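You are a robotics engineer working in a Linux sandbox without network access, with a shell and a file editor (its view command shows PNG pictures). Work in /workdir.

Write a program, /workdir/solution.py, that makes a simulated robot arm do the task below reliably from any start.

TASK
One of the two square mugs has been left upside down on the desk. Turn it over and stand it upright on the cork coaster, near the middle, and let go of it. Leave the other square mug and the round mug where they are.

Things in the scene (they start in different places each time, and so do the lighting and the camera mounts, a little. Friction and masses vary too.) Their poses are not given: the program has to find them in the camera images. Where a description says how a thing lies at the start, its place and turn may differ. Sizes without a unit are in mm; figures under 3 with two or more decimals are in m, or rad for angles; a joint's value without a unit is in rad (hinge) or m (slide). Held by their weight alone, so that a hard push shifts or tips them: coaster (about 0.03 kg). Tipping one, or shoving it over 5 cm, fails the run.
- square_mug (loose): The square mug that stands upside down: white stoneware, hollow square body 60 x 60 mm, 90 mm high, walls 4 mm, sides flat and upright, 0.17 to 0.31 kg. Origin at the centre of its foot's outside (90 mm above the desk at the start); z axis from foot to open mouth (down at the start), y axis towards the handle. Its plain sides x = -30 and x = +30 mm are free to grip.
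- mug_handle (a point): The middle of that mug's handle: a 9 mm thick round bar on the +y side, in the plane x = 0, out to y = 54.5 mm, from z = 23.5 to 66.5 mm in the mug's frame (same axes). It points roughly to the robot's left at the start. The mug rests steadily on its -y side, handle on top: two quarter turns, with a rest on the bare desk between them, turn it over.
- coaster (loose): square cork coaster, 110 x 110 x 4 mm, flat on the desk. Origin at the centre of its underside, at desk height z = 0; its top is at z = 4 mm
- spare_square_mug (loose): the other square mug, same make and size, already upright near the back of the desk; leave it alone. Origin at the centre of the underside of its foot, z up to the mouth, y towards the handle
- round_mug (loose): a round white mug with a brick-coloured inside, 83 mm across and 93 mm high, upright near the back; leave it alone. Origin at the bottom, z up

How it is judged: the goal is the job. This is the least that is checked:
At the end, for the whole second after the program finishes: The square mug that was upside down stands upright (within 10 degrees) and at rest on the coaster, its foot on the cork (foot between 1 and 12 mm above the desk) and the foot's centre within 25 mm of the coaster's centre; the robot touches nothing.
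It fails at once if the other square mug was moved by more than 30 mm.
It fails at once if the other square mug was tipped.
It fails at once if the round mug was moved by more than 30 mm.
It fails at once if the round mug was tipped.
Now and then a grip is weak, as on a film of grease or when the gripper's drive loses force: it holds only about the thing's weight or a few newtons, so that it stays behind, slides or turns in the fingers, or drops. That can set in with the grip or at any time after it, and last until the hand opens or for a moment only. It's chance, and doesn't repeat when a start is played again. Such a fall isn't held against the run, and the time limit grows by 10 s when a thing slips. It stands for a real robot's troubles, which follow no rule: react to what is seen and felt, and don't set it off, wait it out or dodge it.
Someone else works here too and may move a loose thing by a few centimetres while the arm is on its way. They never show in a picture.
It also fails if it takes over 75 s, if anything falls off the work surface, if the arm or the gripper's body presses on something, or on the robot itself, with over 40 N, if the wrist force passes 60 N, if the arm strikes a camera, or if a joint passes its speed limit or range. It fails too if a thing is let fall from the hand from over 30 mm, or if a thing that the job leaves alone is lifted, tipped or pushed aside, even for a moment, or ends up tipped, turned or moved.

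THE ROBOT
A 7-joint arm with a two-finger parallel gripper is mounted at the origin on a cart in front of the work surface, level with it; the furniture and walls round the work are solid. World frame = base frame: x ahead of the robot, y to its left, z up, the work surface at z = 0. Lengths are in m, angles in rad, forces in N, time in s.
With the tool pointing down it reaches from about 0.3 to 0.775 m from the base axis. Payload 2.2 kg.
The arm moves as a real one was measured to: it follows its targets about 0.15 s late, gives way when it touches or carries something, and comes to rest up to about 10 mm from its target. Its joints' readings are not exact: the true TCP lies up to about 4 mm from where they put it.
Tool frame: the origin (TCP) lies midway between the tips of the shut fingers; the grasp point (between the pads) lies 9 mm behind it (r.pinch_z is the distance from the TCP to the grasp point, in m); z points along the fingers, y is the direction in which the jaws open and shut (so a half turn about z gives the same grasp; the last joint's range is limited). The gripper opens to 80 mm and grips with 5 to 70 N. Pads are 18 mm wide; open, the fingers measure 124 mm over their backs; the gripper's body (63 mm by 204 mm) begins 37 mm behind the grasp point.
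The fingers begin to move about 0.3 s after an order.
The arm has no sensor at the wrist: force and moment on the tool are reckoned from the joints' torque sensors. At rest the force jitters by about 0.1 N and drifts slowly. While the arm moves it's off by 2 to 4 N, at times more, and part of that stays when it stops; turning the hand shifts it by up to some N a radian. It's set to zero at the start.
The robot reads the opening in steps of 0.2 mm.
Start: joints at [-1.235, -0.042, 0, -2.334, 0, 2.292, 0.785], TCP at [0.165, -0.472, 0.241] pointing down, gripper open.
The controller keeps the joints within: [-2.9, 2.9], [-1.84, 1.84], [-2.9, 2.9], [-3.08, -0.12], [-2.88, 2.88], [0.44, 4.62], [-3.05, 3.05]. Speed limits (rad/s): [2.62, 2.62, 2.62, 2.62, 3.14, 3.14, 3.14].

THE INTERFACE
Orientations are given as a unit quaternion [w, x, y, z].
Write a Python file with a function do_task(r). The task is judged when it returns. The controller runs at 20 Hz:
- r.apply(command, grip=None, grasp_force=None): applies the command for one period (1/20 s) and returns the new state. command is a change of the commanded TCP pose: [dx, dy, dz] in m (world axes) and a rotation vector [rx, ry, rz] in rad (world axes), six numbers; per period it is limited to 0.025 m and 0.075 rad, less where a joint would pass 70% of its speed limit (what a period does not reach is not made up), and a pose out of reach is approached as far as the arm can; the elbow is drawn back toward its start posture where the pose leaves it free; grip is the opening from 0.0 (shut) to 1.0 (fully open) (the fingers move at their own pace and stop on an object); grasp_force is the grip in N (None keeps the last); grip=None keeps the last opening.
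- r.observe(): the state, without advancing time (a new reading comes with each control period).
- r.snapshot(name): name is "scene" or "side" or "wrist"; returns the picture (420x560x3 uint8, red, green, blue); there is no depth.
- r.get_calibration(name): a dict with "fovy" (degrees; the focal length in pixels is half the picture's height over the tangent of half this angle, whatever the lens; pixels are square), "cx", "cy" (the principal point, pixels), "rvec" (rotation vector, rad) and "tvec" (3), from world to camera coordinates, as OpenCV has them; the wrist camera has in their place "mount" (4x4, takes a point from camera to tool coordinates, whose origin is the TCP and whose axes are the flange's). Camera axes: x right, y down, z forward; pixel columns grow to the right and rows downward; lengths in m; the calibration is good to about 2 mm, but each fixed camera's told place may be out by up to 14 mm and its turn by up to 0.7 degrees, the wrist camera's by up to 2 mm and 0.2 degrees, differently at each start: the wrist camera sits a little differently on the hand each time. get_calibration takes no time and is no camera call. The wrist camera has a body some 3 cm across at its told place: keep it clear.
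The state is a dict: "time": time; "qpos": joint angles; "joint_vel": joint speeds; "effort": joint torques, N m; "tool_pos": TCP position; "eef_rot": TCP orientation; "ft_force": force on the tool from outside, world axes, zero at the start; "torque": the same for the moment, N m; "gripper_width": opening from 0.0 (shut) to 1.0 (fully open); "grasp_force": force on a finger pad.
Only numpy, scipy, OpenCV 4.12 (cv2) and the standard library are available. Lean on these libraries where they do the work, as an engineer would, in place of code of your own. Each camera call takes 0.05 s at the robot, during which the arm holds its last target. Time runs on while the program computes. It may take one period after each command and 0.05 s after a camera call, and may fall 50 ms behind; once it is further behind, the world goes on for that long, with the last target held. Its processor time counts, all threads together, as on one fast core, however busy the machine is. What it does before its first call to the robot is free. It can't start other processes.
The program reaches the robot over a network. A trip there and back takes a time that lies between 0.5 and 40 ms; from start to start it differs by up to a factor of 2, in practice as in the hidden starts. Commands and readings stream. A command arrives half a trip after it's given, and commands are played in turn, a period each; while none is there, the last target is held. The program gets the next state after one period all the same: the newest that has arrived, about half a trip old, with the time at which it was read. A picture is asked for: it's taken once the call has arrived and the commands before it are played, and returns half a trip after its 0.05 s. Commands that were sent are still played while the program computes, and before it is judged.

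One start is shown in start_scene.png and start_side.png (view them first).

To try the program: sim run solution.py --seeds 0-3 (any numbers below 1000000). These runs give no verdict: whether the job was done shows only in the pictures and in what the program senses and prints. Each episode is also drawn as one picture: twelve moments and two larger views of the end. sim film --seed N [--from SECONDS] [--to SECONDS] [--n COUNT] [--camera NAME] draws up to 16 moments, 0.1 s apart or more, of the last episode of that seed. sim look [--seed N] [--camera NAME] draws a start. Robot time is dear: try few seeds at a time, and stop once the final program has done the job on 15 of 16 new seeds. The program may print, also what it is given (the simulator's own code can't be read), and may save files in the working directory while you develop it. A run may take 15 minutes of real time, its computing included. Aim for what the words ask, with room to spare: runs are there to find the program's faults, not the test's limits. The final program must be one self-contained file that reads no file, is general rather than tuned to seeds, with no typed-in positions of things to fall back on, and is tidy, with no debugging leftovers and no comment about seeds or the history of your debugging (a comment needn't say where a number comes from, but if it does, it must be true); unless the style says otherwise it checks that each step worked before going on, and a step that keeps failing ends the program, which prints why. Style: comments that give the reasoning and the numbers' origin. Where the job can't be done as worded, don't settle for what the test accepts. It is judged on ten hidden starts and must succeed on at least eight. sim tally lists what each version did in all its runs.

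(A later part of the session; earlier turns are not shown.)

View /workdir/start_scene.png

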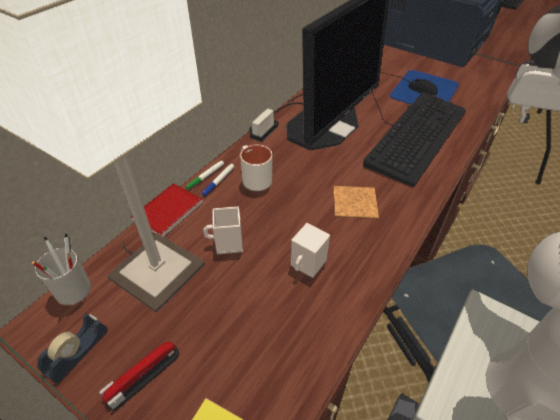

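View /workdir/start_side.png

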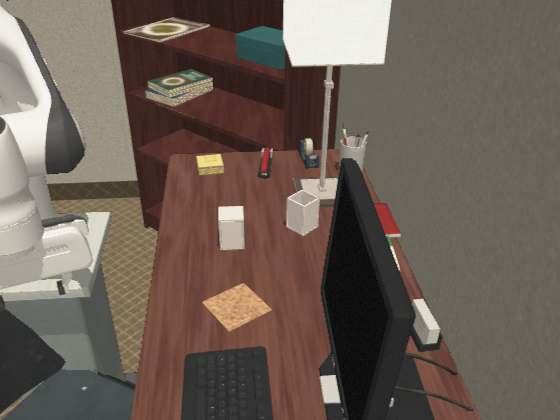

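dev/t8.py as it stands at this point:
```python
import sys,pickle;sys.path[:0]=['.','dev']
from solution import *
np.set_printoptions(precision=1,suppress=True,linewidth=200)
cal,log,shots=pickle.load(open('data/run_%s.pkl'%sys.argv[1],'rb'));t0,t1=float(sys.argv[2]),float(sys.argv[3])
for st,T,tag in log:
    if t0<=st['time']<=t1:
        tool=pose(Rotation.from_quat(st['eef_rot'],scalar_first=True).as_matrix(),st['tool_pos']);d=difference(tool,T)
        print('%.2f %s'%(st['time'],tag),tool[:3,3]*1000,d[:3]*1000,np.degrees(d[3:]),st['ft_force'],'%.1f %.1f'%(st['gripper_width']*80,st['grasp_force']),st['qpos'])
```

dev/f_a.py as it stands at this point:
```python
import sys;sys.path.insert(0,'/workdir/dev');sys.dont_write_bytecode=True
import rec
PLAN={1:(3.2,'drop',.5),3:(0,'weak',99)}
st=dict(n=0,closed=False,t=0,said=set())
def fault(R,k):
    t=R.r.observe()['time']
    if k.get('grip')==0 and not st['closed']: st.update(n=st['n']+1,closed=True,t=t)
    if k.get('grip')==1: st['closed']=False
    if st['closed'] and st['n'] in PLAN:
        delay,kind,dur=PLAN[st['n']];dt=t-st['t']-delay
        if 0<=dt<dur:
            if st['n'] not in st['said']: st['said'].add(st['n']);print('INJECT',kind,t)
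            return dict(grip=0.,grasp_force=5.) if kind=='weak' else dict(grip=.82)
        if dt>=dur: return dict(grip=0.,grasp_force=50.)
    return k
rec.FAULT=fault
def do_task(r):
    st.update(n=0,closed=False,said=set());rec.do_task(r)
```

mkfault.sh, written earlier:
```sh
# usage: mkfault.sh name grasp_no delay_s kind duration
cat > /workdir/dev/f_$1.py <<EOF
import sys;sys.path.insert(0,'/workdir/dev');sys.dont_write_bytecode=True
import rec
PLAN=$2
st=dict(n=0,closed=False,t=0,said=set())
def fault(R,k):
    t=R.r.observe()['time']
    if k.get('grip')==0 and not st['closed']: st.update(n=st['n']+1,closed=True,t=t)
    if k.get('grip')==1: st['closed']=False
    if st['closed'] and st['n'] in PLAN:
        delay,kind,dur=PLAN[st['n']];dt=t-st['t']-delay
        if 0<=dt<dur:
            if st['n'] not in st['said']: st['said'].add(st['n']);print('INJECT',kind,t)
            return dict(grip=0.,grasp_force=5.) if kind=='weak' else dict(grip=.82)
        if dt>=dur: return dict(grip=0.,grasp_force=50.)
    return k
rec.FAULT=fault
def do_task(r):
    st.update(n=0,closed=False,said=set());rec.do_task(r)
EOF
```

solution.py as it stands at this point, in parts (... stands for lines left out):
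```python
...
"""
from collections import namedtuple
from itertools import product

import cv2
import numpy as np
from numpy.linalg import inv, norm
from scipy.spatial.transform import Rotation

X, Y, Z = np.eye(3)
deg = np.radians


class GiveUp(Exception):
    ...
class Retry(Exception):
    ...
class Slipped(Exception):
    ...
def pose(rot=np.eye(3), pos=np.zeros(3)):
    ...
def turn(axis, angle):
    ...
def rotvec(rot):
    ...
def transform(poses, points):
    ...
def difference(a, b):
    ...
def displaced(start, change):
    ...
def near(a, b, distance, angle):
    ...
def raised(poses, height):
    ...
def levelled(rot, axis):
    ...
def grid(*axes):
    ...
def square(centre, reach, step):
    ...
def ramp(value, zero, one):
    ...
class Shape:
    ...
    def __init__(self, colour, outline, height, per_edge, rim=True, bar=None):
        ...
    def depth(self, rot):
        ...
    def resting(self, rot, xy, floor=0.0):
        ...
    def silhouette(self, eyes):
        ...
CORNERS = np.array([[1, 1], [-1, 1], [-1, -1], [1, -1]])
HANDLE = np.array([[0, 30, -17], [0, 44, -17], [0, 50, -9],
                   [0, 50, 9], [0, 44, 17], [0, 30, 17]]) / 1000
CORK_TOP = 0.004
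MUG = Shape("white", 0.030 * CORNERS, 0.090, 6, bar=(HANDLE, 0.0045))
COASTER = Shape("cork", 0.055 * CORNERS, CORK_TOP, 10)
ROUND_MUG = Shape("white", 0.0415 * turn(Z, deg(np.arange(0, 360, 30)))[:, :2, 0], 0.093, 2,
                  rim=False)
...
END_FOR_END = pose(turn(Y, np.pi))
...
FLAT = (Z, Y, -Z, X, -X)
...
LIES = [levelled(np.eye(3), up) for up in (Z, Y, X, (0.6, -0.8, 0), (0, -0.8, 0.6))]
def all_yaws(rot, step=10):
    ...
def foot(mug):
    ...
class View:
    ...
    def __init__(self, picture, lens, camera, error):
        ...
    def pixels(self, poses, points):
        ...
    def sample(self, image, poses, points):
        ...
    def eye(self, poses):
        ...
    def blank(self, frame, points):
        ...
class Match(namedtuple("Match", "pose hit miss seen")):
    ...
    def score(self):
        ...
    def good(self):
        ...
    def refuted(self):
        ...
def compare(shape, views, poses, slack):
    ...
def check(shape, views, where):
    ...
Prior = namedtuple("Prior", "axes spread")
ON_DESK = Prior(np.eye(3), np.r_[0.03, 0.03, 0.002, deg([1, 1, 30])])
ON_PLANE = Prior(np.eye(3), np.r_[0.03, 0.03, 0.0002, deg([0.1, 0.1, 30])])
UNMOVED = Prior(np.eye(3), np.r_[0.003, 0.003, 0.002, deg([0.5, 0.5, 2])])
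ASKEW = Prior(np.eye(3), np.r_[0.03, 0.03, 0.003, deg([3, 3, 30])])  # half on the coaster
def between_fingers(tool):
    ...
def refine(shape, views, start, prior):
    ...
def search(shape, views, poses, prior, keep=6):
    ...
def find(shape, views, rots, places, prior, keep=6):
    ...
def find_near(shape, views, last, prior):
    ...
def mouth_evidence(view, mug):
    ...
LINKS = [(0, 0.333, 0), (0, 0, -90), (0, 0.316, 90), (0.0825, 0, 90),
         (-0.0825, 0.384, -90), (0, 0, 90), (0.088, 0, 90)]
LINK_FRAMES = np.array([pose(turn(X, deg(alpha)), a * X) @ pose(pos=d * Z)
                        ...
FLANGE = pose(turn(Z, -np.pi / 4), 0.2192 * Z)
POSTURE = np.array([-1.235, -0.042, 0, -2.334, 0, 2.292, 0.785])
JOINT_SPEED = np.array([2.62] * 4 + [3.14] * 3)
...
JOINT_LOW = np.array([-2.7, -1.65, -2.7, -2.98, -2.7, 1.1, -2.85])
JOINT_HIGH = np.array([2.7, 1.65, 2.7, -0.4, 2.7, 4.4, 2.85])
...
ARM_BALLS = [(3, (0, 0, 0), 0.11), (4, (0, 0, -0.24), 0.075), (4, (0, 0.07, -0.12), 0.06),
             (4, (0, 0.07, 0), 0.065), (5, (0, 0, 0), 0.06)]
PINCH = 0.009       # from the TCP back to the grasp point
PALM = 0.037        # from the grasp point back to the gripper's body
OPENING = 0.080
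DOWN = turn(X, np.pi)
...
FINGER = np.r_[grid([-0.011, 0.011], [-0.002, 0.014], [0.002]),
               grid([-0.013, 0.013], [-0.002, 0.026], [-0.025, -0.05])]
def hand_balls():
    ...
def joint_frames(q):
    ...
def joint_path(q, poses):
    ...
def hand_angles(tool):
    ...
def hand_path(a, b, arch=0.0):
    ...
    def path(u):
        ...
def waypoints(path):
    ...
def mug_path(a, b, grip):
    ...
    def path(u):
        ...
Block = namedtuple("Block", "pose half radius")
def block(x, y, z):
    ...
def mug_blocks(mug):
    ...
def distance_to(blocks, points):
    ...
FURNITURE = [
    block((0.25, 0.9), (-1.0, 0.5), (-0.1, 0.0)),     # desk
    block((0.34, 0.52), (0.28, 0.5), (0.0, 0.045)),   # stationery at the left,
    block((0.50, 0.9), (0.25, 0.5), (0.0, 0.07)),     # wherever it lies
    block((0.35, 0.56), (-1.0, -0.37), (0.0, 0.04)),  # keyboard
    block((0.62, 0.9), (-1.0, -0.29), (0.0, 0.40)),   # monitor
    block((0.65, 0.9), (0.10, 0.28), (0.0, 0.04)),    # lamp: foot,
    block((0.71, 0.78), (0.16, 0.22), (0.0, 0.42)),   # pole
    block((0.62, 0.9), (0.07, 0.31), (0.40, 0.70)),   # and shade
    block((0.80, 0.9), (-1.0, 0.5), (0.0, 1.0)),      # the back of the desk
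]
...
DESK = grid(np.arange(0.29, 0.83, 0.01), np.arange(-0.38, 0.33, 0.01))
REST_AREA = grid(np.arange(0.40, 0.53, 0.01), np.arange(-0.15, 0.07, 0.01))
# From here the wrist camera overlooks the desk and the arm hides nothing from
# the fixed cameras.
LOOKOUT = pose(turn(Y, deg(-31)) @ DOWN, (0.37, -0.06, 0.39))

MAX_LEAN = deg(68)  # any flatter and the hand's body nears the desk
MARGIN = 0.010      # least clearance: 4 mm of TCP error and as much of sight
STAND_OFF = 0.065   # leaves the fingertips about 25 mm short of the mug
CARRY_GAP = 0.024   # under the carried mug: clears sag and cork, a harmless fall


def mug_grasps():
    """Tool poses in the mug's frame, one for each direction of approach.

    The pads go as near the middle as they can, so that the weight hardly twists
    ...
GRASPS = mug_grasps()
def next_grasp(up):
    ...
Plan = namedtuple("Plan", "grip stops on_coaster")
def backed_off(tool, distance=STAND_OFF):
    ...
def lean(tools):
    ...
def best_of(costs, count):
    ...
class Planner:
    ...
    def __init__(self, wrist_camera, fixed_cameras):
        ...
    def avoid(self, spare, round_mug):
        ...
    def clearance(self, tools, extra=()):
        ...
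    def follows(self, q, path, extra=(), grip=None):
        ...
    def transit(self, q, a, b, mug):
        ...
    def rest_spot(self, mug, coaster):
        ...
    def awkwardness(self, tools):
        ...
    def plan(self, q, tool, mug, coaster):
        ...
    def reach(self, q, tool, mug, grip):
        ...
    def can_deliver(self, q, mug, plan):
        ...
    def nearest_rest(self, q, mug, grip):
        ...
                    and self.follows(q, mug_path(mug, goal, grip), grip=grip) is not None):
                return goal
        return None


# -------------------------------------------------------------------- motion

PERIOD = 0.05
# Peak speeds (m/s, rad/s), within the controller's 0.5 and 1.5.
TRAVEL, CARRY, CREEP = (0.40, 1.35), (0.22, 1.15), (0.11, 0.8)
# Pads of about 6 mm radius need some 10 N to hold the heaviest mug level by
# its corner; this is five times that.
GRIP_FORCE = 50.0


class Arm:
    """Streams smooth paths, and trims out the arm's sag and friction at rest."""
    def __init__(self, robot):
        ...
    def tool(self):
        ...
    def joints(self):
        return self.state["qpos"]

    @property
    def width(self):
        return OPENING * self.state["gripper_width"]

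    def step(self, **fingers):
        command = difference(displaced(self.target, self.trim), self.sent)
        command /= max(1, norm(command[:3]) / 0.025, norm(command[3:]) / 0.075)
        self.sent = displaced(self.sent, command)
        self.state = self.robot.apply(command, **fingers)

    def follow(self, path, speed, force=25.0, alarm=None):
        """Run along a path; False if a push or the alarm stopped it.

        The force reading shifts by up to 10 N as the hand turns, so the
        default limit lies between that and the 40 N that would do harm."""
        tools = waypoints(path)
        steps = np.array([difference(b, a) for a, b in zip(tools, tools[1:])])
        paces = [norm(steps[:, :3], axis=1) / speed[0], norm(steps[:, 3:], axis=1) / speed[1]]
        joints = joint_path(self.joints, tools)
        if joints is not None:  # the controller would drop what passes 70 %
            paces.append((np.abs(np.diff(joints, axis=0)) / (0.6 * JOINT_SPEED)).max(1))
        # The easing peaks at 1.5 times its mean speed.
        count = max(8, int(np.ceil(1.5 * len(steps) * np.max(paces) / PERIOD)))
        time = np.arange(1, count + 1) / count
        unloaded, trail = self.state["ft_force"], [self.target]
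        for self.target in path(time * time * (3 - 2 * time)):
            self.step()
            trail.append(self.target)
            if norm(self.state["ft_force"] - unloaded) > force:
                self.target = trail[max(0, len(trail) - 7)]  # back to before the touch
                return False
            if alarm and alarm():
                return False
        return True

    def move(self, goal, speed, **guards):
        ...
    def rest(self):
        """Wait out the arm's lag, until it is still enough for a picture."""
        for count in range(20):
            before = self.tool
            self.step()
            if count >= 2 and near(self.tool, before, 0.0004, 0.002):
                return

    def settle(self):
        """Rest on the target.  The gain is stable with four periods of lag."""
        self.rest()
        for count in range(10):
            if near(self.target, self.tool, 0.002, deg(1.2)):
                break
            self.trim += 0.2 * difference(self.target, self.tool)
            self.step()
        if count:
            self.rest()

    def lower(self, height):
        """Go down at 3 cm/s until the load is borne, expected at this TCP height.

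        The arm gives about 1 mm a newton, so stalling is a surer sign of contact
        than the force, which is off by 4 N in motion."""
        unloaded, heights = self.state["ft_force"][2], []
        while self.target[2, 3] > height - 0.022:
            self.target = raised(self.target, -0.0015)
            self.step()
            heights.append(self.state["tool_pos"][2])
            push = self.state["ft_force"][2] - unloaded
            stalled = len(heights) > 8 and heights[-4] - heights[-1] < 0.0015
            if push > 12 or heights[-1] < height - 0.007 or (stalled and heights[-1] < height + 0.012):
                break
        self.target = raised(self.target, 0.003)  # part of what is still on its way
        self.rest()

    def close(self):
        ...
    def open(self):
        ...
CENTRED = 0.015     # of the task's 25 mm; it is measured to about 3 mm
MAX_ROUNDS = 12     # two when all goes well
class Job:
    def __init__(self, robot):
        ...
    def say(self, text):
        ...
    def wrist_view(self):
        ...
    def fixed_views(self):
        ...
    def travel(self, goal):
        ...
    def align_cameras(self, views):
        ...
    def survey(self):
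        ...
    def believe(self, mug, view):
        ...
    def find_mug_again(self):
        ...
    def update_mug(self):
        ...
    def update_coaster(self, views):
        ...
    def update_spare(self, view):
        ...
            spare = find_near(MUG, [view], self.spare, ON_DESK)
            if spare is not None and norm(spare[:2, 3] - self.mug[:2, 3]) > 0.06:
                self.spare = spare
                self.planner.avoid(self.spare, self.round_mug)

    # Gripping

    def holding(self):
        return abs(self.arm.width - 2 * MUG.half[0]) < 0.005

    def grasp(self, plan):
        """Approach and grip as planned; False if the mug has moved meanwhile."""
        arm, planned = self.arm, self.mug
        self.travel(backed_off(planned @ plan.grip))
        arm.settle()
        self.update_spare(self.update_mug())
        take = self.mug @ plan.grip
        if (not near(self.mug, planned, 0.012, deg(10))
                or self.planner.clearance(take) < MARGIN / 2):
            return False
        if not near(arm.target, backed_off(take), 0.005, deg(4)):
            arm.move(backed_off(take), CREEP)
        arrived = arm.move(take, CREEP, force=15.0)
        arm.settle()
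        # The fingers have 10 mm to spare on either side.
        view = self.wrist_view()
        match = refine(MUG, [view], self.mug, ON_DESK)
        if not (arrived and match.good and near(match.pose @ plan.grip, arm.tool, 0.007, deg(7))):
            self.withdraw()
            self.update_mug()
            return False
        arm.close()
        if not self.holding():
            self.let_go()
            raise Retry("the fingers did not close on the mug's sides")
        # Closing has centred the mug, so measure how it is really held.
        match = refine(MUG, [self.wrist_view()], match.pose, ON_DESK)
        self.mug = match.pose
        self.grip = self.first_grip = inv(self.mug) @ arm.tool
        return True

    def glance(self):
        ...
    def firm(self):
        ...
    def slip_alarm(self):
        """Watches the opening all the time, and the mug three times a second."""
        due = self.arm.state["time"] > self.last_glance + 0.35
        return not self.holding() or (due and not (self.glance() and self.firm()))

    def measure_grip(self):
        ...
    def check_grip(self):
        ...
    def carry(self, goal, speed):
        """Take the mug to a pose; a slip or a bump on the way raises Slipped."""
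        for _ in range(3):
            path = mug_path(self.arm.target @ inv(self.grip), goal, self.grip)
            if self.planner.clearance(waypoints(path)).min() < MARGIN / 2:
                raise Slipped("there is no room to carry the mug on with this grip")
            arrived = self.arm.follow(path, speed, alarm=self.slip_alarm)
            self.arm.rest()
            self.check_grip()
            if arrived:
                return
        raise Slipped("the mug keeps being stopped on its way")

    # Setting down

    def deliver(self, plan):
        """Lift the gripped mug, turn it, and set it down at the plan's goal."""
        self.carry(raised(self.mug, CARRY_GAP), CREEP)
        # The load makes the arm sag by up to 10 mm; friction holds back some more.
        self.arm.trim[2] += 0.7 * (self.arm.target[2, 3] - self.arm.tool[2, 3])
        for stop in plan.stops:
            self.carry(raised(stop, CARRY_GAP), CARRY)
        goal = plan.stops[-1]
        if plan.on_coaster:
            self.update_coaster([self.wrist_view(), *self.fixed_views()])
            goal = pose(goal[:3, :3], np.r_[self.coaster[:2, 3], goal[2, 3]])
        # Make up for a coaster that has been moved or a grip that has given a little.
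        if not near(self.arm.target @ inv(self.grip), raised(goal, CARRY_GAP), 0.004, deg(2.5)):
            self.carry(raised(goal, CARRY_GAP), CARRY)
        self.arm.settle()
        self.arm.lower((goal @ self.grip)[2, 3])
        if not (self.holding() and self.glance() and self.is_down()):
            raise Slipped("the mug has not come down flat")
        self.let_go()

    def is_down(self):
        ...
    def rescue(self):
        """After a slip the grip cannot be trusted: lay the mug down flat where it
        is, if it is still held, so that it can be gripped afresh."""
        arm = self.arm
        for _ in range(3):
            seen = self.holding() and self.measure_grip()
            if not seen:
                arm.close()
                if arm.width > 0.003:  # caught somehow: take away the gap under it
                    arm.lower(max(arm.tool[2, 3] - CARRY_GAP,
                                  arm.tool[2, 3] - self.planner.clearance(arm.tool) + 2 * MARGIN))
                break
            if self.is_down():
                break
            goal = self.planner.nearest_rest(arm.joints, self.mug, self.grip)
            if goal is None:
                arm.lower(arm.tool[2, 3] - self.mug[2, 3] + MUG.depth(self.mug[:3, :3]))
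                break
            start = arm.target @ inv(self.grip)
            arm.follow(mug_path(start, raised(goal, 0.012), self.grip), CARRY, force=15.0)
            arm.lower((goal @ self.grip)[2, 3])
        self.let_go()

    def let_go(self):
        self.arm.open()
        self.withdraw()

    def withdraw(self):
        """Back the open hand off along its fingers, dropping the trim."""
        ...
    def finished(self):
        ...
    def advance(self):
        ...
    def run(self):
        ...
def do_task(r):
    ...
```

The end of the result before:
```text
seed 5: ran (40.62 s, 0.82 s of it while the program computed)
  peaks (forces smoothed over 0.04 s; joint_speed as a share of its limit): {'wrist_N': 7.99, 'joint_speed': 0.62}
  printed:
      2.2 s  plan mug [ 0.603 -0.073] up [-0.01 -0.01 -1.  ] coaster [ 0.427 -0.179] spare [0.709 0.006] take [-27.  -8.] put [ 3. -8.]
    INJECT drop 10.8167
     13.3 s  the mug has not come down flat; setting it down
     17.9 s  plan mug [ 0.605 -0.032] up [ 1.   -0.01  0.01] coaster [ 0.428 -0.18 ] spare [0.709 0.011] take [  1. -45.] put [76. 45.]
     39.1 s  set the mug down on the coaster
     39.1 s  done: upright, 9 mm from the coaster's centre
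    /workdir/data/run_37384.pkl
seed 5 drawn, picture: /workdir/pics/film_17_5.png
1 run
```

```bash
cd /workdir; python3 dev/show.py 37384 6 24; python3 dev/t8.py 37384 10.5 14.5 | cut -c1-130; sim film --seed 5 --from 10.5 --to 15.5 --n 16 --camera side
```

View /workdir/pics/film_17_5.png

```text
7.60 grasp w80.0 f0  M [601.3 -67.5  42.1] hit 273 miss 0 seen 413 d 1.8 0.6 low -3.3 tilt 0.7 ev 0.040
8.31 grasp w59.3 f50  M [601.5 -66.1  41.7] hit 210 miss 0 seen 210 d 1.4 0.5 low -3.8 tilt 0.7 ev 0.040
8.43 glance w59.3 f50  M [601.5 -66.1  40.9] hit 213 miss 0 seen 215 d 0.8 0.3 low -4.5 tilt 0.5 ev 0.040
9.09 glance w59.3 f50  M [612.3 -67.   53.1] hit 218 miss 0 seen 218 d 0.5 0.1 low 7.0 tilt 1.7 ev 0.040
9.50 glance w59.3 f50  M [594.5 -57.7  57.4] hit 219 miss 0 seen 219 d 0.0 0.1 low 11.8 tilt 0.9 ev 0.040
10.32 glance w59.3 f50  M [529.7 -30.8  65.2] hit 216 miss 0 seen 216 d 0.1 0.1 low 19.9 tilt 0.4 ev 0.040
17.93 find_mug_again w80.0 f0  M [604.6 -32.4  29.6] hit 563 miss 0 seen 595 d 5.2 1.0 low -1.0 tilt 0.8 ev 0.435 C [ 427.8 -180.     2.8] hit 590 miss 0 seen 590 d 1.1 0.8
6.4 rest | 6.8 settle | 7.3 rest | 7.7 close | 8.4 follow | 8.8 rest | 9.1 follow | 9.9 rest | 10.5 settle | 11.0 rest | 11.4 lower | 13.0 rest | 13.3 close | 13.8 open | 14.9 follow | 15.7 rest | 16.1 follow | 17.5 rest | 18.4 follow | 23.8 rest | 23.9 settle
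10.52 settle [554.3 -31.1  87.3] [ 9.6 -0.8 -3.8] [ 0.  -0.3  0.4] [ 1.1 -2.3 -4.5] 59.3 49.9 [-0.2  0.4  0.2 -2.3 -0.1  2.8  0.8]
10.57 settle [554.3 -31.1  87.3] [ 9.6 -0.8 -3.8] [ 0.1 -0.3  0.4] [ 1.3 -2.7 -4.3] 59.3 49.9 [-0.2  0.4  0.2 -2.3 -0.1  2.8  0.8]
10.62 settle [554.1 -31.1  87.1] [ 9.4 -0.8 -3.9] [ 0.1 -0.3  0.4] [ 1.3 -3.  -3.9] 59.3 49.9 [-0.2  0.4  0.2 -2.3 -0.1  2.8  0.8]
10.67 settle [553.4 -31.1  86.9] [ 8.7 -0.7 -4.2] [ 0.2 -0.3  0.3] [ 1.6 -3.  -3.4] 59.3 49.9 [-0.2  0.4  0.2 -2.3 -0.1  2.8  0.8]
10.72 settle [552.3 -31.   86.7] [ 7.6 -0.7 -4.4] [ 0.2 -0.2  0.3] [ 2.  -4.4 -3.1] 59.3 49.9 [-0.2  0.4  0.2 -2.3 -0.1  2.8  0.8]
10.77 settle [550.9 -30.9  86.8] [ 6.2 -0.6 -4.3] [ 0.2 -0.1  0.2] [ 0.3 -3.8 -1.5] 59.3 49.9 [-0.2  0.4  0.2 -2.3 -0.1  2.8  0.8]
10.82 settle [549.3 -30.9  87.2] [ 4.6 -0.5 -3.9] [ 0.3 -0.1  0.2] [ 0.8 -2.5 -1.3] 59.3 49.9 [-0.2  0.4  0.2 -2.3 -0.1  2.8  0.8]
10.87 settle [547.7 -30.8  88. ] [ 3.  -0.5 -3.1] [ 0.3 -0.   0.1] [ 0.2 -3.4 -1.3] 59.3 49.9 [-0.2  0.4  0.2 -2.3 -0.1  2.8  0.7]
10.92 settle [546.2 -30.5  89. ] [ 1.5 -0.2 -2. ] [ 0.3 -0.   0.1] [-0.6 -3.8 -1.4] 59.3 49.9 [-0.2  0.4  0.2 -2.3 -0.1  2.8  0.7]
10.97 settle [544.9 -30.2  90.3] [ 0.2  0.1 -0.8] [ 0.2 -0.   0. ] [ 0.2 -3.5 -2.4] 59.3 49.9 [-0.2  0.3  0.2 -2.3 -0.1  2.8  0.7]
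11.02 rest [543.8 -29.8  91.5] [-0.9  0.5  0.4] [ 0.2 -0.1  0. ] [-0.5 -3.8 -3. ] 59.3 49.9 [-0.2  0.3  0.2 -2.3 -0.1  2.8  0.7]
11.07 rest [542.9 -29.6  92.6] [-1.8  0.8  1.5] [ 0.2 -0.1  0. ] [ 0.7 -3.6 -3. ] 59.3 49.9 [-0.2  0.3  0.2 -2.3 -0.1  2.8  0.7]
11.12 rest [542.2 -29.4  93.5] [-2.5  0.9  2.4] [ 0.1 -0.1 -0. ] [ 0.4 -3.5 -3.8] 59.3 49.9 [-0.2  0.3  0.2 -2.3 -0.1  2.8  0.7]
11.17 rest [541.8 -29.3  94.1] [-2.9  1.   3.1] [ 0.1 -0.2 -0. ] [ 0.1 -3.1 -2.1] 61.0 0.0 [-0.2  0.3  0.2 -2.4 -0.1  2.8  0.7]
11.22 rest [541.9 -29.3  94.9] [-2.8  1.   3.9] [ 0.1 -0.2 -0.1] [ 0.8 -4.1 -1.7] 63.9 0.0 [-0.2  0.3  0.2 -2.4 -0.1  2.8  0.7]
11.27 rest [542.1 -29.4  95.7] [-2.6  0.9  4.6] [ 0.1 -0.3 -0.1] [ 0.3 -4.  -1. ] 65.0 0.0 [-0.2  0.3  0.2 -2.4 -0.1  2.8  0.7]
11.32 rest [542.3 -29.5  96.2] [-2.4  0.8  5.1] [ 0.  -0.4 -0.1] [ 1.1 -3.3 -1.8] 65.4 0.0 [-0.2  0.3  0.2 -2.4 -0.1  2.8  0.7]
11.37 rest [542.3 -29.6  96.4] [-2.4  0.7  5.3] [ 0.  -0.4 -0.1] [ 1.  -3.2 -2.6] 65.5 0.0 [-0.2  0.3  0.1 -2.4 -0.1  2.8  0.7]
11.42 lower [542.2 -29.6  96.3] [-2.5  0.7  6.8] [ 0.  -0.4 -0.1] [ 1.1 -2.6 -2.5] 65.5 0.0 [-0.2  0.3  0.1 -2.4 -0.1  2.8  0.7]
11.47 lower [542.1 -29.7  96.2] [-2.6  0.6  8.1] [ 0.  -0.3 -0.1] [ 0.9 -2.9 -1.8] 65.5 0.0 [-0.2  0.3  0.1 -2.4 -0.1  2.8  0.7]
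11.52 lower [541.8 -29.7  96. ] [-2.9  0.6  9.4] [ 0.  -0.3 -0.1] [ 0.9 -3.1 -2.2] 65.5 0.0 [-0.2  0.3  0.1 -2.4 -0.1  2.8  0.7]
11.57 lower [541.3 -29.7  95.6] [-3.4  0.6 10.5] [ 0.  -0.2 -0.1] [ 0.9 -2.5 -1.7] 65.5 0.0 [-0.2  0.3  0.1 -2.4 -0.1  2.8  0.7]
11.62 lower [540.6 -29.7  95. ] [-4.1  0.6 11.5] [ 0.  -0.2 -0.1] [ 0.9 -2.  -0.5] 65.5 0.0 [-0.2  0.3  0.1 -2.4 -0.1  2.8  0.7]
11.67 lower [539.9 -29.7  94.4] [-4.8  0.6 12.4] [-0.  -0.1 -0.1] [ 0.1 -2.6  0.4] 64.1 0.0 [-0.2  0.3  0.1 -2.4 -0.1  2.8  0.7]
11.72 lower [539.2 -29.7  93.9] [-5.5  0.6 13.3] [-0.  -0.1 -0.1] [-0.4 -2.5  0.6] 60.1 0.0 [-0.2  0.3  0.1 -2.4 -0.1  2.8  0.7]
11.77 lower [538.5 -29.7  93.3] [-6.2  0.6 14.2] [-0.1 -0.  -0.1] [-2.3 -3.2 -0.3] 55.6 0.0 [-0.2  0.3  0.1 -2.4 -0.1  2.8  0.7]
11.82 lower [537.8 -29.7  92.7] [-6.9  0.6 15.1] [-0.1 -0.  -0.1] [-2.4 -3.1  0.1] 50.9 0.0 [-0.2  0.3  0.1 -2.4 -0.1  2.8  0.7]
11.87 lower [537.3 -29.7  92.1] [-7.4  0.6 16. ] [-0.1 -0.  -0.1] [-2.3 -3.4  0. ] 45.8 0.0 [-0.2  0.3  0.1 -2.4 -0.1  2.8  0.7]
11.92 lower [536.9 -29.7  91.2] [-7.8  0.7 16.6] [-0.1 -0.  -0.1] [-1.5 -3.1 -0.1] 40.9 0.0 [-0.2  0.3  0.1 -2.4 -0.1  2.8  0.7]
11.97 lower [536.6 -29.6  90. ] [-8.1  0.7 17. ] [-0.1 -0.  -0.1] [-1.3 -2.6  1.5] 36.0 0.0 [-0.2  0.3  0.1 -2.4 -0.1  2.8  0.7]
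12.02 lower [536.4 -29.6  88.7] [-8.3  0.7 17.1] [-0.1 -0.  -0.1] [-0.6 -2.5  1.4] 31.0 0.0 [-0.2  0.3  0.1 -2.4 -0.1  2.8  0.7]
12.07 lower [536.2 -29.6  87.1] [-8.5  0.7 17.1] [-0.1 -0.  -0.1] [-0.5 -3.4 -0. ] 26.1 0.0 [-0.2  0.3  0.1 -2.4 -0.1  2.8  0.7]
12.12 lower [536.1 -29.5  85.4] [-8.6  0.8 16.9] [-0.1 -0.  -0.1] [ 0.6 -4.5 -0.2] 21.0 0.0 [-0.2  0.3  0.1 -2.4 -0.1  2.8  0.7]
12.17 lower [535.9 -29.5  83.7] [-8.8  0.8 16.6] [-0.1 -0.  -0.1] [-0.9 -3.5  0.1] 16.1 0.0 [-0.2  0.3  0.1 -2.4 -0.1  2.8  0.7]
12.22 lower [535.7 -29.5  82. ] [-9.   0.8 16.5] [-0.1 -0.  -0.1] [ 0.8 -1.8  0.7] 11.1 0.0 [-0.2  0.3  0.1 -2.4 -0.1  2.9  0.7]
12.27 lower [535.5 -29.5  80.4] [-9.2  0.8 16.3] [-0.  -0.  -0.1] [-0.8 -3.5  1. ] 6.2 0.0 [-0.2  0.4  0.1 -2.4 -0.1  2.9  0.7]
12.32 lower [535.4 -29.5  78.9] [-9.3  0.8 16.3] [-0.  -0.  -0.1] [-2.7 -3.8 -0. ] 2.3 0.0 [-0.2  0.4  0.1 -2.4 -0.1  2.9  0.7]
12.37 lower [535.2 -29.5  77.4] [-9.4  0.8 16.3] [-0.  -0.1 -0.1] [-2.2 -2.9  0. ] 0.8 0.0 [-0.2  0.4  0.1 -2.4 -0.1  2.9  0.7]
12.42 lower [535.1 -29.4  75.9] [-9.6  0.9 16.4] [-0.  -0.1 -0.1] [-0.9 -3.7  0.7] 0.5 0.0 [-0.2  0.4  0.1 -2.4 -0.1  2.9  0.7]
12.47 lower [534.9 -29.4  74.5] [-9.7  0.9 16.5] [-0.  -0.1 -0.1] [-0.4 -2.7 -0.4] 0.5 0.0 [-0.2  0.4  0.1 -2.4 -0.1  2.9  0.7]
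12.52 lower [534.8 -29.4  73.1] [-9.9  0.9 16.6] [-0.  -0.1 -0.1] [-1.4 -3.2  0.4] 0.5 0.0 [-0.2  0.4  0.1 -2.4 -0.1  2.9  0.7]
12.57 lower [534.6 -29.3  71.7] [-10.1   1.   16.6] [-0.  -0.1 -0.1] [-2.5 -3.8  0.9] 0.5 0.0 [-0.2  0.4  0.1 -2.4 -0.1  2.9  0.7]
12.62 lower [534.4 -29.3  70.3] [-10.3   1.   16.7] [ 0.  -0.1 -0.1] [-1.7 -4.5  2.5] 0.5 0.0 [-0.2  0.4  0.1 -2.4 -0.1  2.9  0.7]
12.67 lower [534.2 -29.3  68.8] [-10.4   1.   16.8] [ 0.  -0.1 -0.1] [-1.2 -4.9  1.6] 0.5 0.0 [-0.2  0.4  0.1 -2.4 -0.1  2.9  0.7]
12.72 lower [534.1 -29.3  67.4] [-10.6   1.1  16.8] [ 0.  -0.1 -0.1] [-1.5 -3.9  1.8] 0.5 0.0 [-0.2  0.4  0.1 -2.4 -0.1  2.9  0.7]
12.77 lower [533.8 -29.2  65.9] [-10.8   1.1  16.8] [ 0.  -0.1 -0.1] [-2.6 -2.9  1.6] 0.5 0.0 [-0.2  0.4  0.1 -2.4 -0.1  2.9  0.7]
12.82 lower [533.6 -29.2  64.4] [-11.    1.1  16.9] [ 0.  -0.1 -0.1] [-3.  -3.1  2.9] 0.5 0.0 [-0.2  0.4  0.1 -2.4 -0.1  2.9  0.7]
12.87 lower [533.4 -29.2  63. ] [-11.2   1.1  16.9] [ 0.  -0.1 -0.1] [-1.3 -2.8  1.8] 0.5 0.0 [-0.2  0.4  0.1 -2.4 -0.1  2.9  0.7]
12.92 lower [533.3 -29.2  61.5] [-11.4   1.2  16.9] [ 0.  -0.1 -0.1] [-1.  -2.8  1.6] 0.5 0.0 [-0.2  0.4  0.1 -2.4 -0.1  2.9  0.7]
12.97 rest [533.2 -29.1  60.1] [-11.5   1.2  12.5] [ 0.1 -0.1 -0.1] [-0.1 -2.9  1.1] 0.5 0.0 [-0.2  0.4  0.1 -2.4 -0.1  2.9  0.7]
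13.02 rest [533.1 -29.1  58.7] [-11.6   1.2  11.1] [ 0.1 -0.1 -0.1] [-0.9 -3.4  0.5] 0.5 0.0 [-0.2  0.4  0.1 -2.4 -0.1  2.9  0.7]
13.07 rest [533.3 -29.1  57.8] [-11.4   1.2  10.2] [ 0.1 -0.1 -0.1] [-1.2 -3.2  0.2] 0.5 0.0 [-0.2  0.4  0.1 -2.4 -0.   2.9  0.7]
13.12 rest [533.7 -29.2  57.7] [-11.    1.2  10.2] [ 0.1 -0.2 -0.1] [-1.6 -3.8 -0.8] 0.5 0.0 [-0.2  0.4  0.1 -2.4 -0.   2.9  0.7]
13.17 rest [534.3 -29.2  58.1] [-10.4   1.1  10.5] [ 0.1 -0.2 -0.1] [-1.6 -4.2 -0.4] 0.5 0.0 [-0.2  0.4  0.1 -2.4 -0.   2.9  0.7]
13.22 rest [534.8 -29.2  58.4] [-9.9  1.1 10.8] [ 0.1 -0.3 -0.1] [-0.9 -4.1 -0.5] 0.5 0.0 [-0.2  0.4  0.1 -2.4 -0.   2.9  0.7]
13.27 rest [535.1 -29.2  58.5] [-9.6  1.1 11. ] [ 0.1 -0.3 -0.1] [-1.2 -4.5 -0.9] 0.5 0.0 [-0.2  0.4  0.1 -2.4 -0.   2.9  0.7]
13.32 close [535.2 -29.2  58.6] [-9.5  1.1 11. ] [ 0.1 -0.3 -0.1] [-0.8 -4.4 -0.9] 0.5 0.0 [-0.2  0.4  0.1 -2.4 -0.   2.9  0.7]
13.37 close [535.2 -29.2  58.6] [-9.5  1.1 11. ] [ 0.1 -0.3 -0.1] [-0.7 -4.6 -1.1] 0.5 0.0 [-0.2  0.4  0.1 -2.4 -0.   2.9  0.7]
13.42 close [535.1 -29.2  58.6] [-9.5  1.1 11. ] [ 0.1 -0.3 -0.1] [-0.9 -4.6 -1. ] 0.5 0.0 [-0.2  0.4  0.1 -2.4 -0.   2.9  0.7]
13.47 close [535.1 -29.2  58.6] [-9.6  1.1 11. ] [ 0.1 -0.3 -0.1] [-0.8 -4.7 -1.1] 0.5 0.0 [-0.2  0.4  0.1 -2.4 -0.   2.9  0.7]
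13.52 close [535.1 -29.2  58.6] [-9.5  1.1 11. ] [ 0.1 -0.3 -0.1] [-1.  -4.5 -1.2] 0.5 0.0 [-0.2  0.4  0.1 -2.4 -0.   2.9  0.7]
13.57 close [535.1 -29.2  58.5] [-9.6  1.1 11. ] [ 0.1 -0.3 -0.1] [-1.  -4.6 -1.2] 0.5 0.0 [-0.2  0.4  0.1 -2.4 -0.   2.9  0.7]
13.62 close [535.1 -29.2  58.5] [-9.6  1.1 11. ] [ 0.1 -0.3 -0.1] [-0.9 -4.6 -1.1] 0.5 0.0 [-0.2  0.4  0.1 -2.4 -0.   2.9  0.7]
13.67 close [535.1 -29.2  58.5] [-9.6  1.1 11. ] [ 0.1 -0.3 -0.1] [-0.9 -4.7 -1.2] 0.5 0.0 [-0.2  0.4  0.1 -2.4 -0.   2.9  0.7]
13.72 close [535.1 -29.2  58.5] [-9.6  1.1 11. ] [ 0.1 -0.3 -0.1] [-1.  -4.7 -1.3] 0.5 0.0 [-0.1  0.4  0.1 -2.4 -0.   2.9  0.7]
13.77 open [535.1 -29.2  58.5] [-9.6  1.1 10.9] [ 0.1 -0.3 -0.1] [-0.9 -4.6 -1.3] 0.5 0.0 [-0.1  0.4  0.1 -2.4 -0.   2.9  0.7]
13.82 open [535.1 -29.2  58.5] [-9.6  1.1 10.9] [ 0.1 -0.3 -0.1] [-0.8 -4.5 -1.3] 0.5 0.0 [-0.1  0.4  0.1 -2.4 -0.   2.9  0.7]
13.87 open [535.1 -29.2  58.5] [-9.6  1.1 10.9] [ 0.1 -0.3 -0.1] [-0.7 -4.6 -1.3] 0.5 0.0 [-0.1  0.4  0.1 -2.4 -0.   2.9  0.7]
13.92 open [535.1 -29.2  58.5] [-9.6  1.1 10.9] [ 0.1 -0.3 -0.1] [-0.8 -4.6 -1.2] 0.5 0.0 [-0.1  0.4  0.1 -2.4 -0.   2.9  0.7]
13.97 open [535.1 -29.2  58.5] [-9.6  1.1 10.9] [ 0.1 -0.3 -0.1] [-0.8 -4.6 -1. ] 0.5 0.0 [-0.1  0.4  0.1 -2.4 -0.   2.9  0.7]
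14.02 open [535.1 -29.2  58.5] [-9.6  1.1 10.9] [ 0.1 -0.3 -0.1] [-0.7 -4.7 -1. ] 0.5 0.0 [-0.1  0.4  0.1 -2.4 -0.   2.9  0.7]
14.07 open [535.1 -29.2  58.5] [-9.6  1.1 10.9] [ 0.1 -0.3 -0.1] [-0.8 -4.8 -1.1] 2.1 0.0 [-0.1  0.4  0.1 -2.4 -0.   2.9  0.7]
14.12 open [535.1 -29.2  58.4] [-9.6  1.2 10.9] [ 0.1 -0.3 -0.1] [-0.7 -4.7 -0.9] 5.9 0.0 [-0.1  0.4  0.1 -2.4 -0.   2.9  0.7]
14.17 open [535.1 -29.2  58.4] [-9.6  1.2 10.9] [ 0.1 -0.3 -0.1] [-0.8 -4.7 -1.1] 10.4 0.0 [-0.1  0.4  0.1 -2.4 -0.   2.9  0.7]
14.22 open [535.1 -29.2  58.4] [-9.6  1.1 10.9] [ 0.1 -0.3 -0.1] [-0.8 -4.7 -1. ] 15.3 0.0 [-0.1  0.4  0.1 -2.4 -0.   2.9  0.7]
14.27 open [535.1 -29.2  58.4] [-9.6  1.2 10.8] [ 0.1 -0.3 -0.1] [-0.7 -4.7 -1. ] 20.2 0.0 [-0.1  0.4  0.1 -2.4 -0.   2.9  0.7]
14.32 open [535.1 -29.2  58.4] [-9.6  1.2 10.8] [ 0.1 -0.3 -0.1] [-0.7 -4.7 -1.1] 25.1 0.0 [-0.1  0.4  0.1 -2.4 -0.   2.9  0.7]
14.37 open [535.1 -29.2  58.4] [-9.6  1.2 10.8] [ 0.1 -0.3 -0.1] [-0.8 -4.6 -1.2] 30.2 0.0 [-0.1  0.4  0.1 -2.4 -0.   2.9  0.7]
14.42 open [535.1 -29.2  58.4] [-9.6  1.2 10.8] [ 0.1 -0.3 -0.1] [-0.8 -4.7 -1.1] 35.0 0.0 [-0.1  0.4  0.1 -2.4 -0.   2.9  0.7]
14.47 open [535.1 -29.2  58.4] [-9.6  1.2 10.8] [ 0.1 -0.3 -0.1] [-0.8 -4.7 -1.2] 40.1 0.0 [-0.1  0.4  0.1 -2.4 -0.   2.9  0.7]
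picture: /workdir/pics/part_1_5.png
```

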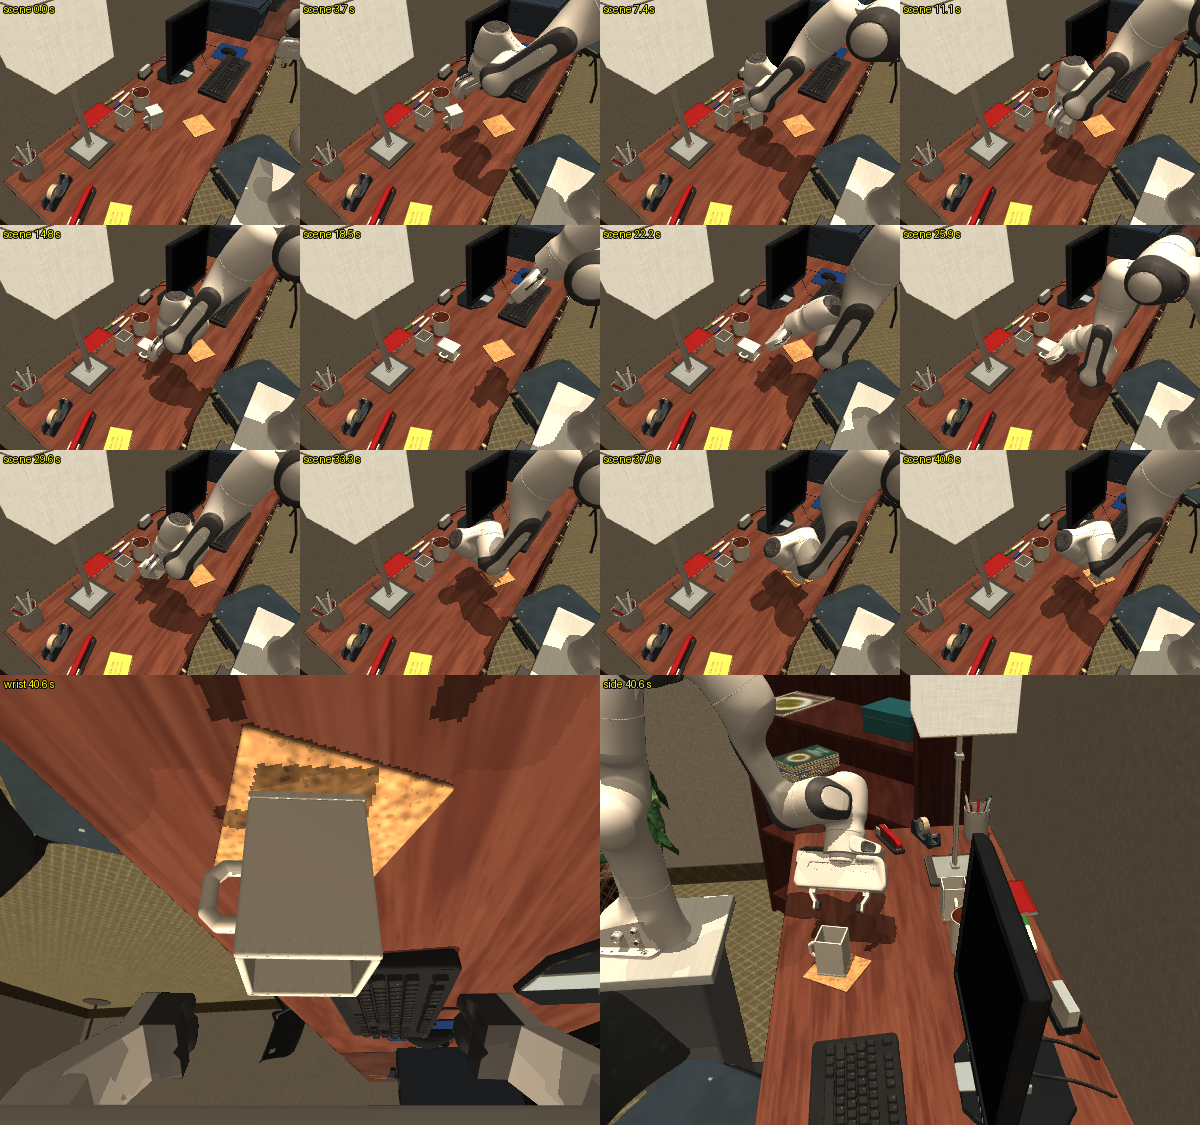

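```bash
cd /workdir; python3 - <<'E'
s=open('solution.py').read()
def rep(a,b):
    global s
    assert s.count(a)==1,a
    s=s.replace(a,b)
a=s.index("    def follow(");b=s.index("    def move(")
s=s[:a]+'''    def timed(self, path, speed):
        """One pose a period along a path, as fast as the tool and the joints may go."""
        tools = waypoints(path)
        steps = np.array([difference(b, a) for a, b in zip(tools, tools[1:])])
        needs = [norm(steps[:, :3], axis=1) / speed[0], norm(steps[:, 3:], axis=1) / speed[1]]
        joints = joint_path(self.joints, tools)
        if joints is not None:  # the controller would drop what passes 70 %
            needs.append((np.abs(np.diff(joints, axis=0)) / (0.5 * JOINT_SPEED)).max(1))
        clock = np.r_[0, np.cumsum(maximum_filter1d(np.max(needs, axis=0), 3) + 1e-6)]
        time = np.arange(PERIOD / 2, clock[-1] + RUN_UP, PERIOD)
        progress = np.cumsum(np.minimum(np.minimum(time, time[::-1]), RUN_UP))
        return path(np.interp(progress / progress[-1], clock / clock[-1],
                              np.linspace(0, 1, len(clock))))

    def follow(self, path, speed, force=25.0, alarm=None, loaded=False):
        """Run along a path; False if a push or the alarm stopped it.

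        The force reading shifts by up to 10 N as the hand turns, so the
        default limit lies between that and the 40 N that would do harm."""
        at_first, trail = self.state["ft_force"], [self.target] * 7
        for self.target in self.timed(path, speed):
            self.step()
            trail.append(self.target)
            if loaded:  # hold the height against the mug's weight and the joints' friction
                self.trim[2] += 0.1 * (trail[-1 - LAG][2, 3] - self.state["tool_pos"][2])
            if norm(self.state["ft_force"] - at_first) > force:
                self.target = trail[-7]  # back to before the touch
                return False
            if alarm and alarm():
                return False
        return True

'''+s[b:]
rep("from scipy.spatial","from scipy.ndimage import maximum_filter1d\nfrom scipy.spatial")
rep("""PERIOD = 0.05
""","""PERIOD = 0.05
LAG = 3         # periods by which the arm trails its target
RUN_UP = 0.45   # time taken to reach full speed
""")
rep("TRAVEL, CARRY, CREEP = (0.40, 1.35), (0.22, 1.15), (0.11, 0.8)","TRAVEL, CARRY, CREEP = (0.38, 1.3), (0.20, 1.0), (0.10, 0.7)")
a=s.index("    def settle(");b=s.index("    def lower(")
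s=s[:a]+'''    def settle(self):
        """Rest on the target: the arm stops up to 10 mm off, so aim off by as much."""
        self.rest()
        for distance, angle in ((0.002, deg(1.2)), (0.0035, deg(2))):
            if near(self.target, self.tool, distance, angle):
                return
            error = difference(self.target, self.tool)
            for _ in range(3):
                self.trim += error / 3
                self.step()
            self.rest()

'''+s[b:]
rep("""        unloaded, heights = self.state["ft_force"][2], []
        while self.target[2, 3] > height - 0.022:""","""        at_first, heights = self.state["ft_force"][2], []
        while self.holding and self.target[2, 3] > height - 0.022:""")
rep("""[2] - unloaded
""","""[2] - at_first
""")
rep("""    def step(self, **fingers):""","""    @property
    def holding(self):
        return abs(self.width - 2 * MUG.half[0]) < 0.005

    def step(self, **fingers):""")
rep("""    def holding(self):
        return abs(self.arm.width - 2 * MUG.half[0]) < 0.005

""","")
s=s.replace("self.holding()","self.arm.holding")
rep("""        # The load makes the arm sag by up to 10 mm; friction holds back some more.
        self.arm.trim[2] += 0.7 * (self.arm.target[2, 3] - self.arm.tool[2, 3])
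""","""        # The load and friction hold the arm back by about 10 mm at first.
        self.arm.trim[2] += 0.7 * (self.arm.target[2, 3] - self.arm.tool[2, 3])
""")
rep("alarm=self.slip_alarm)","alarm=self.slip_alarm, loaded=True)")
rep("CARRY_GAP = 0.024   # under the carried mug: clears sag and cork, a harmless fall","CARRY_GAP = 0.019   # under the carried mug: clears the cork, and is a short fall")
a=s.index("        for _ in range(3):\n            seen =");b=s.index("    def let_go")
s=s[:a]+'''        for _ in range(3):
            if not arm.holding:
                break
            if not self.measure_grip():  # unseen: take away the gap under it by feel
                arm.lower(arm.tool[2, 3] - min(CARRY_GAP, self.planner.clearance(arm.tool) - MARGIN))
                break
            if self.is_down():
                break
            goal = self.planner.nearest_rest(arm.joints, self.mug, self.grip)
            if goal is None:  # no room to turn it: let it tip over from its lowest edge
                arm.lower(arm.tool[2, 3] - self.mug[2, 3] + MUG.depth(self.mug[:3, :3]))
                break
            start = arm.target @ inv(self.grip)
            arm.follow(mug_path(start, raised(goal, 0.010), self.grip), CARRY,
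                       force=15.0, alarm=lambda: not arm.holding)
            arm.lower((goal @ self.grip)[2, 3])
        self.let_go()

'''+s[b:]
open('solution.py','w').write(s)
E
bash dev/mkfault.sh a "{1:(0,'weak',99),3:(2.6,'weak',99)}"; sim run dev/f_a.py --seeds 6-6
```

```text
seed 6: ran (34.41 s, 0.74 s of it while the program computed)
  peaks (forces smoothed over 0.04 s; joint_speed as a share of its limit): {'wrist_N': 7.2, 'joint_speed': 0.51}
  printed:
      2.2 s  plan mug [ 0.501 -0.123] up [ 0.01  0.   -1.  ] coaster [ 0.436 -0.243] spare [ 0.718 -0.01 ] take [74. 45.] put [ 89. -45.]
    INJECT weak 7.4333
     15.9 s  set the mug down on the desk
     15.9 s  plan mug [ 0.486 -0.079] up [-0.    1.   -0.01] coaster [ 0.435 -0.244] spare [ 0.718 -0.01 ] take [90. 45.] put [ 60. -45.]
     32.9 s  set the mug down on the coaster
     32.9 s  done: upright, 5 mm from the coaster's centre
    /workdir/data/run_26142.pkl
seed 6 drawn, picture: /workdir/pics/film_18_6.png
1 run
```

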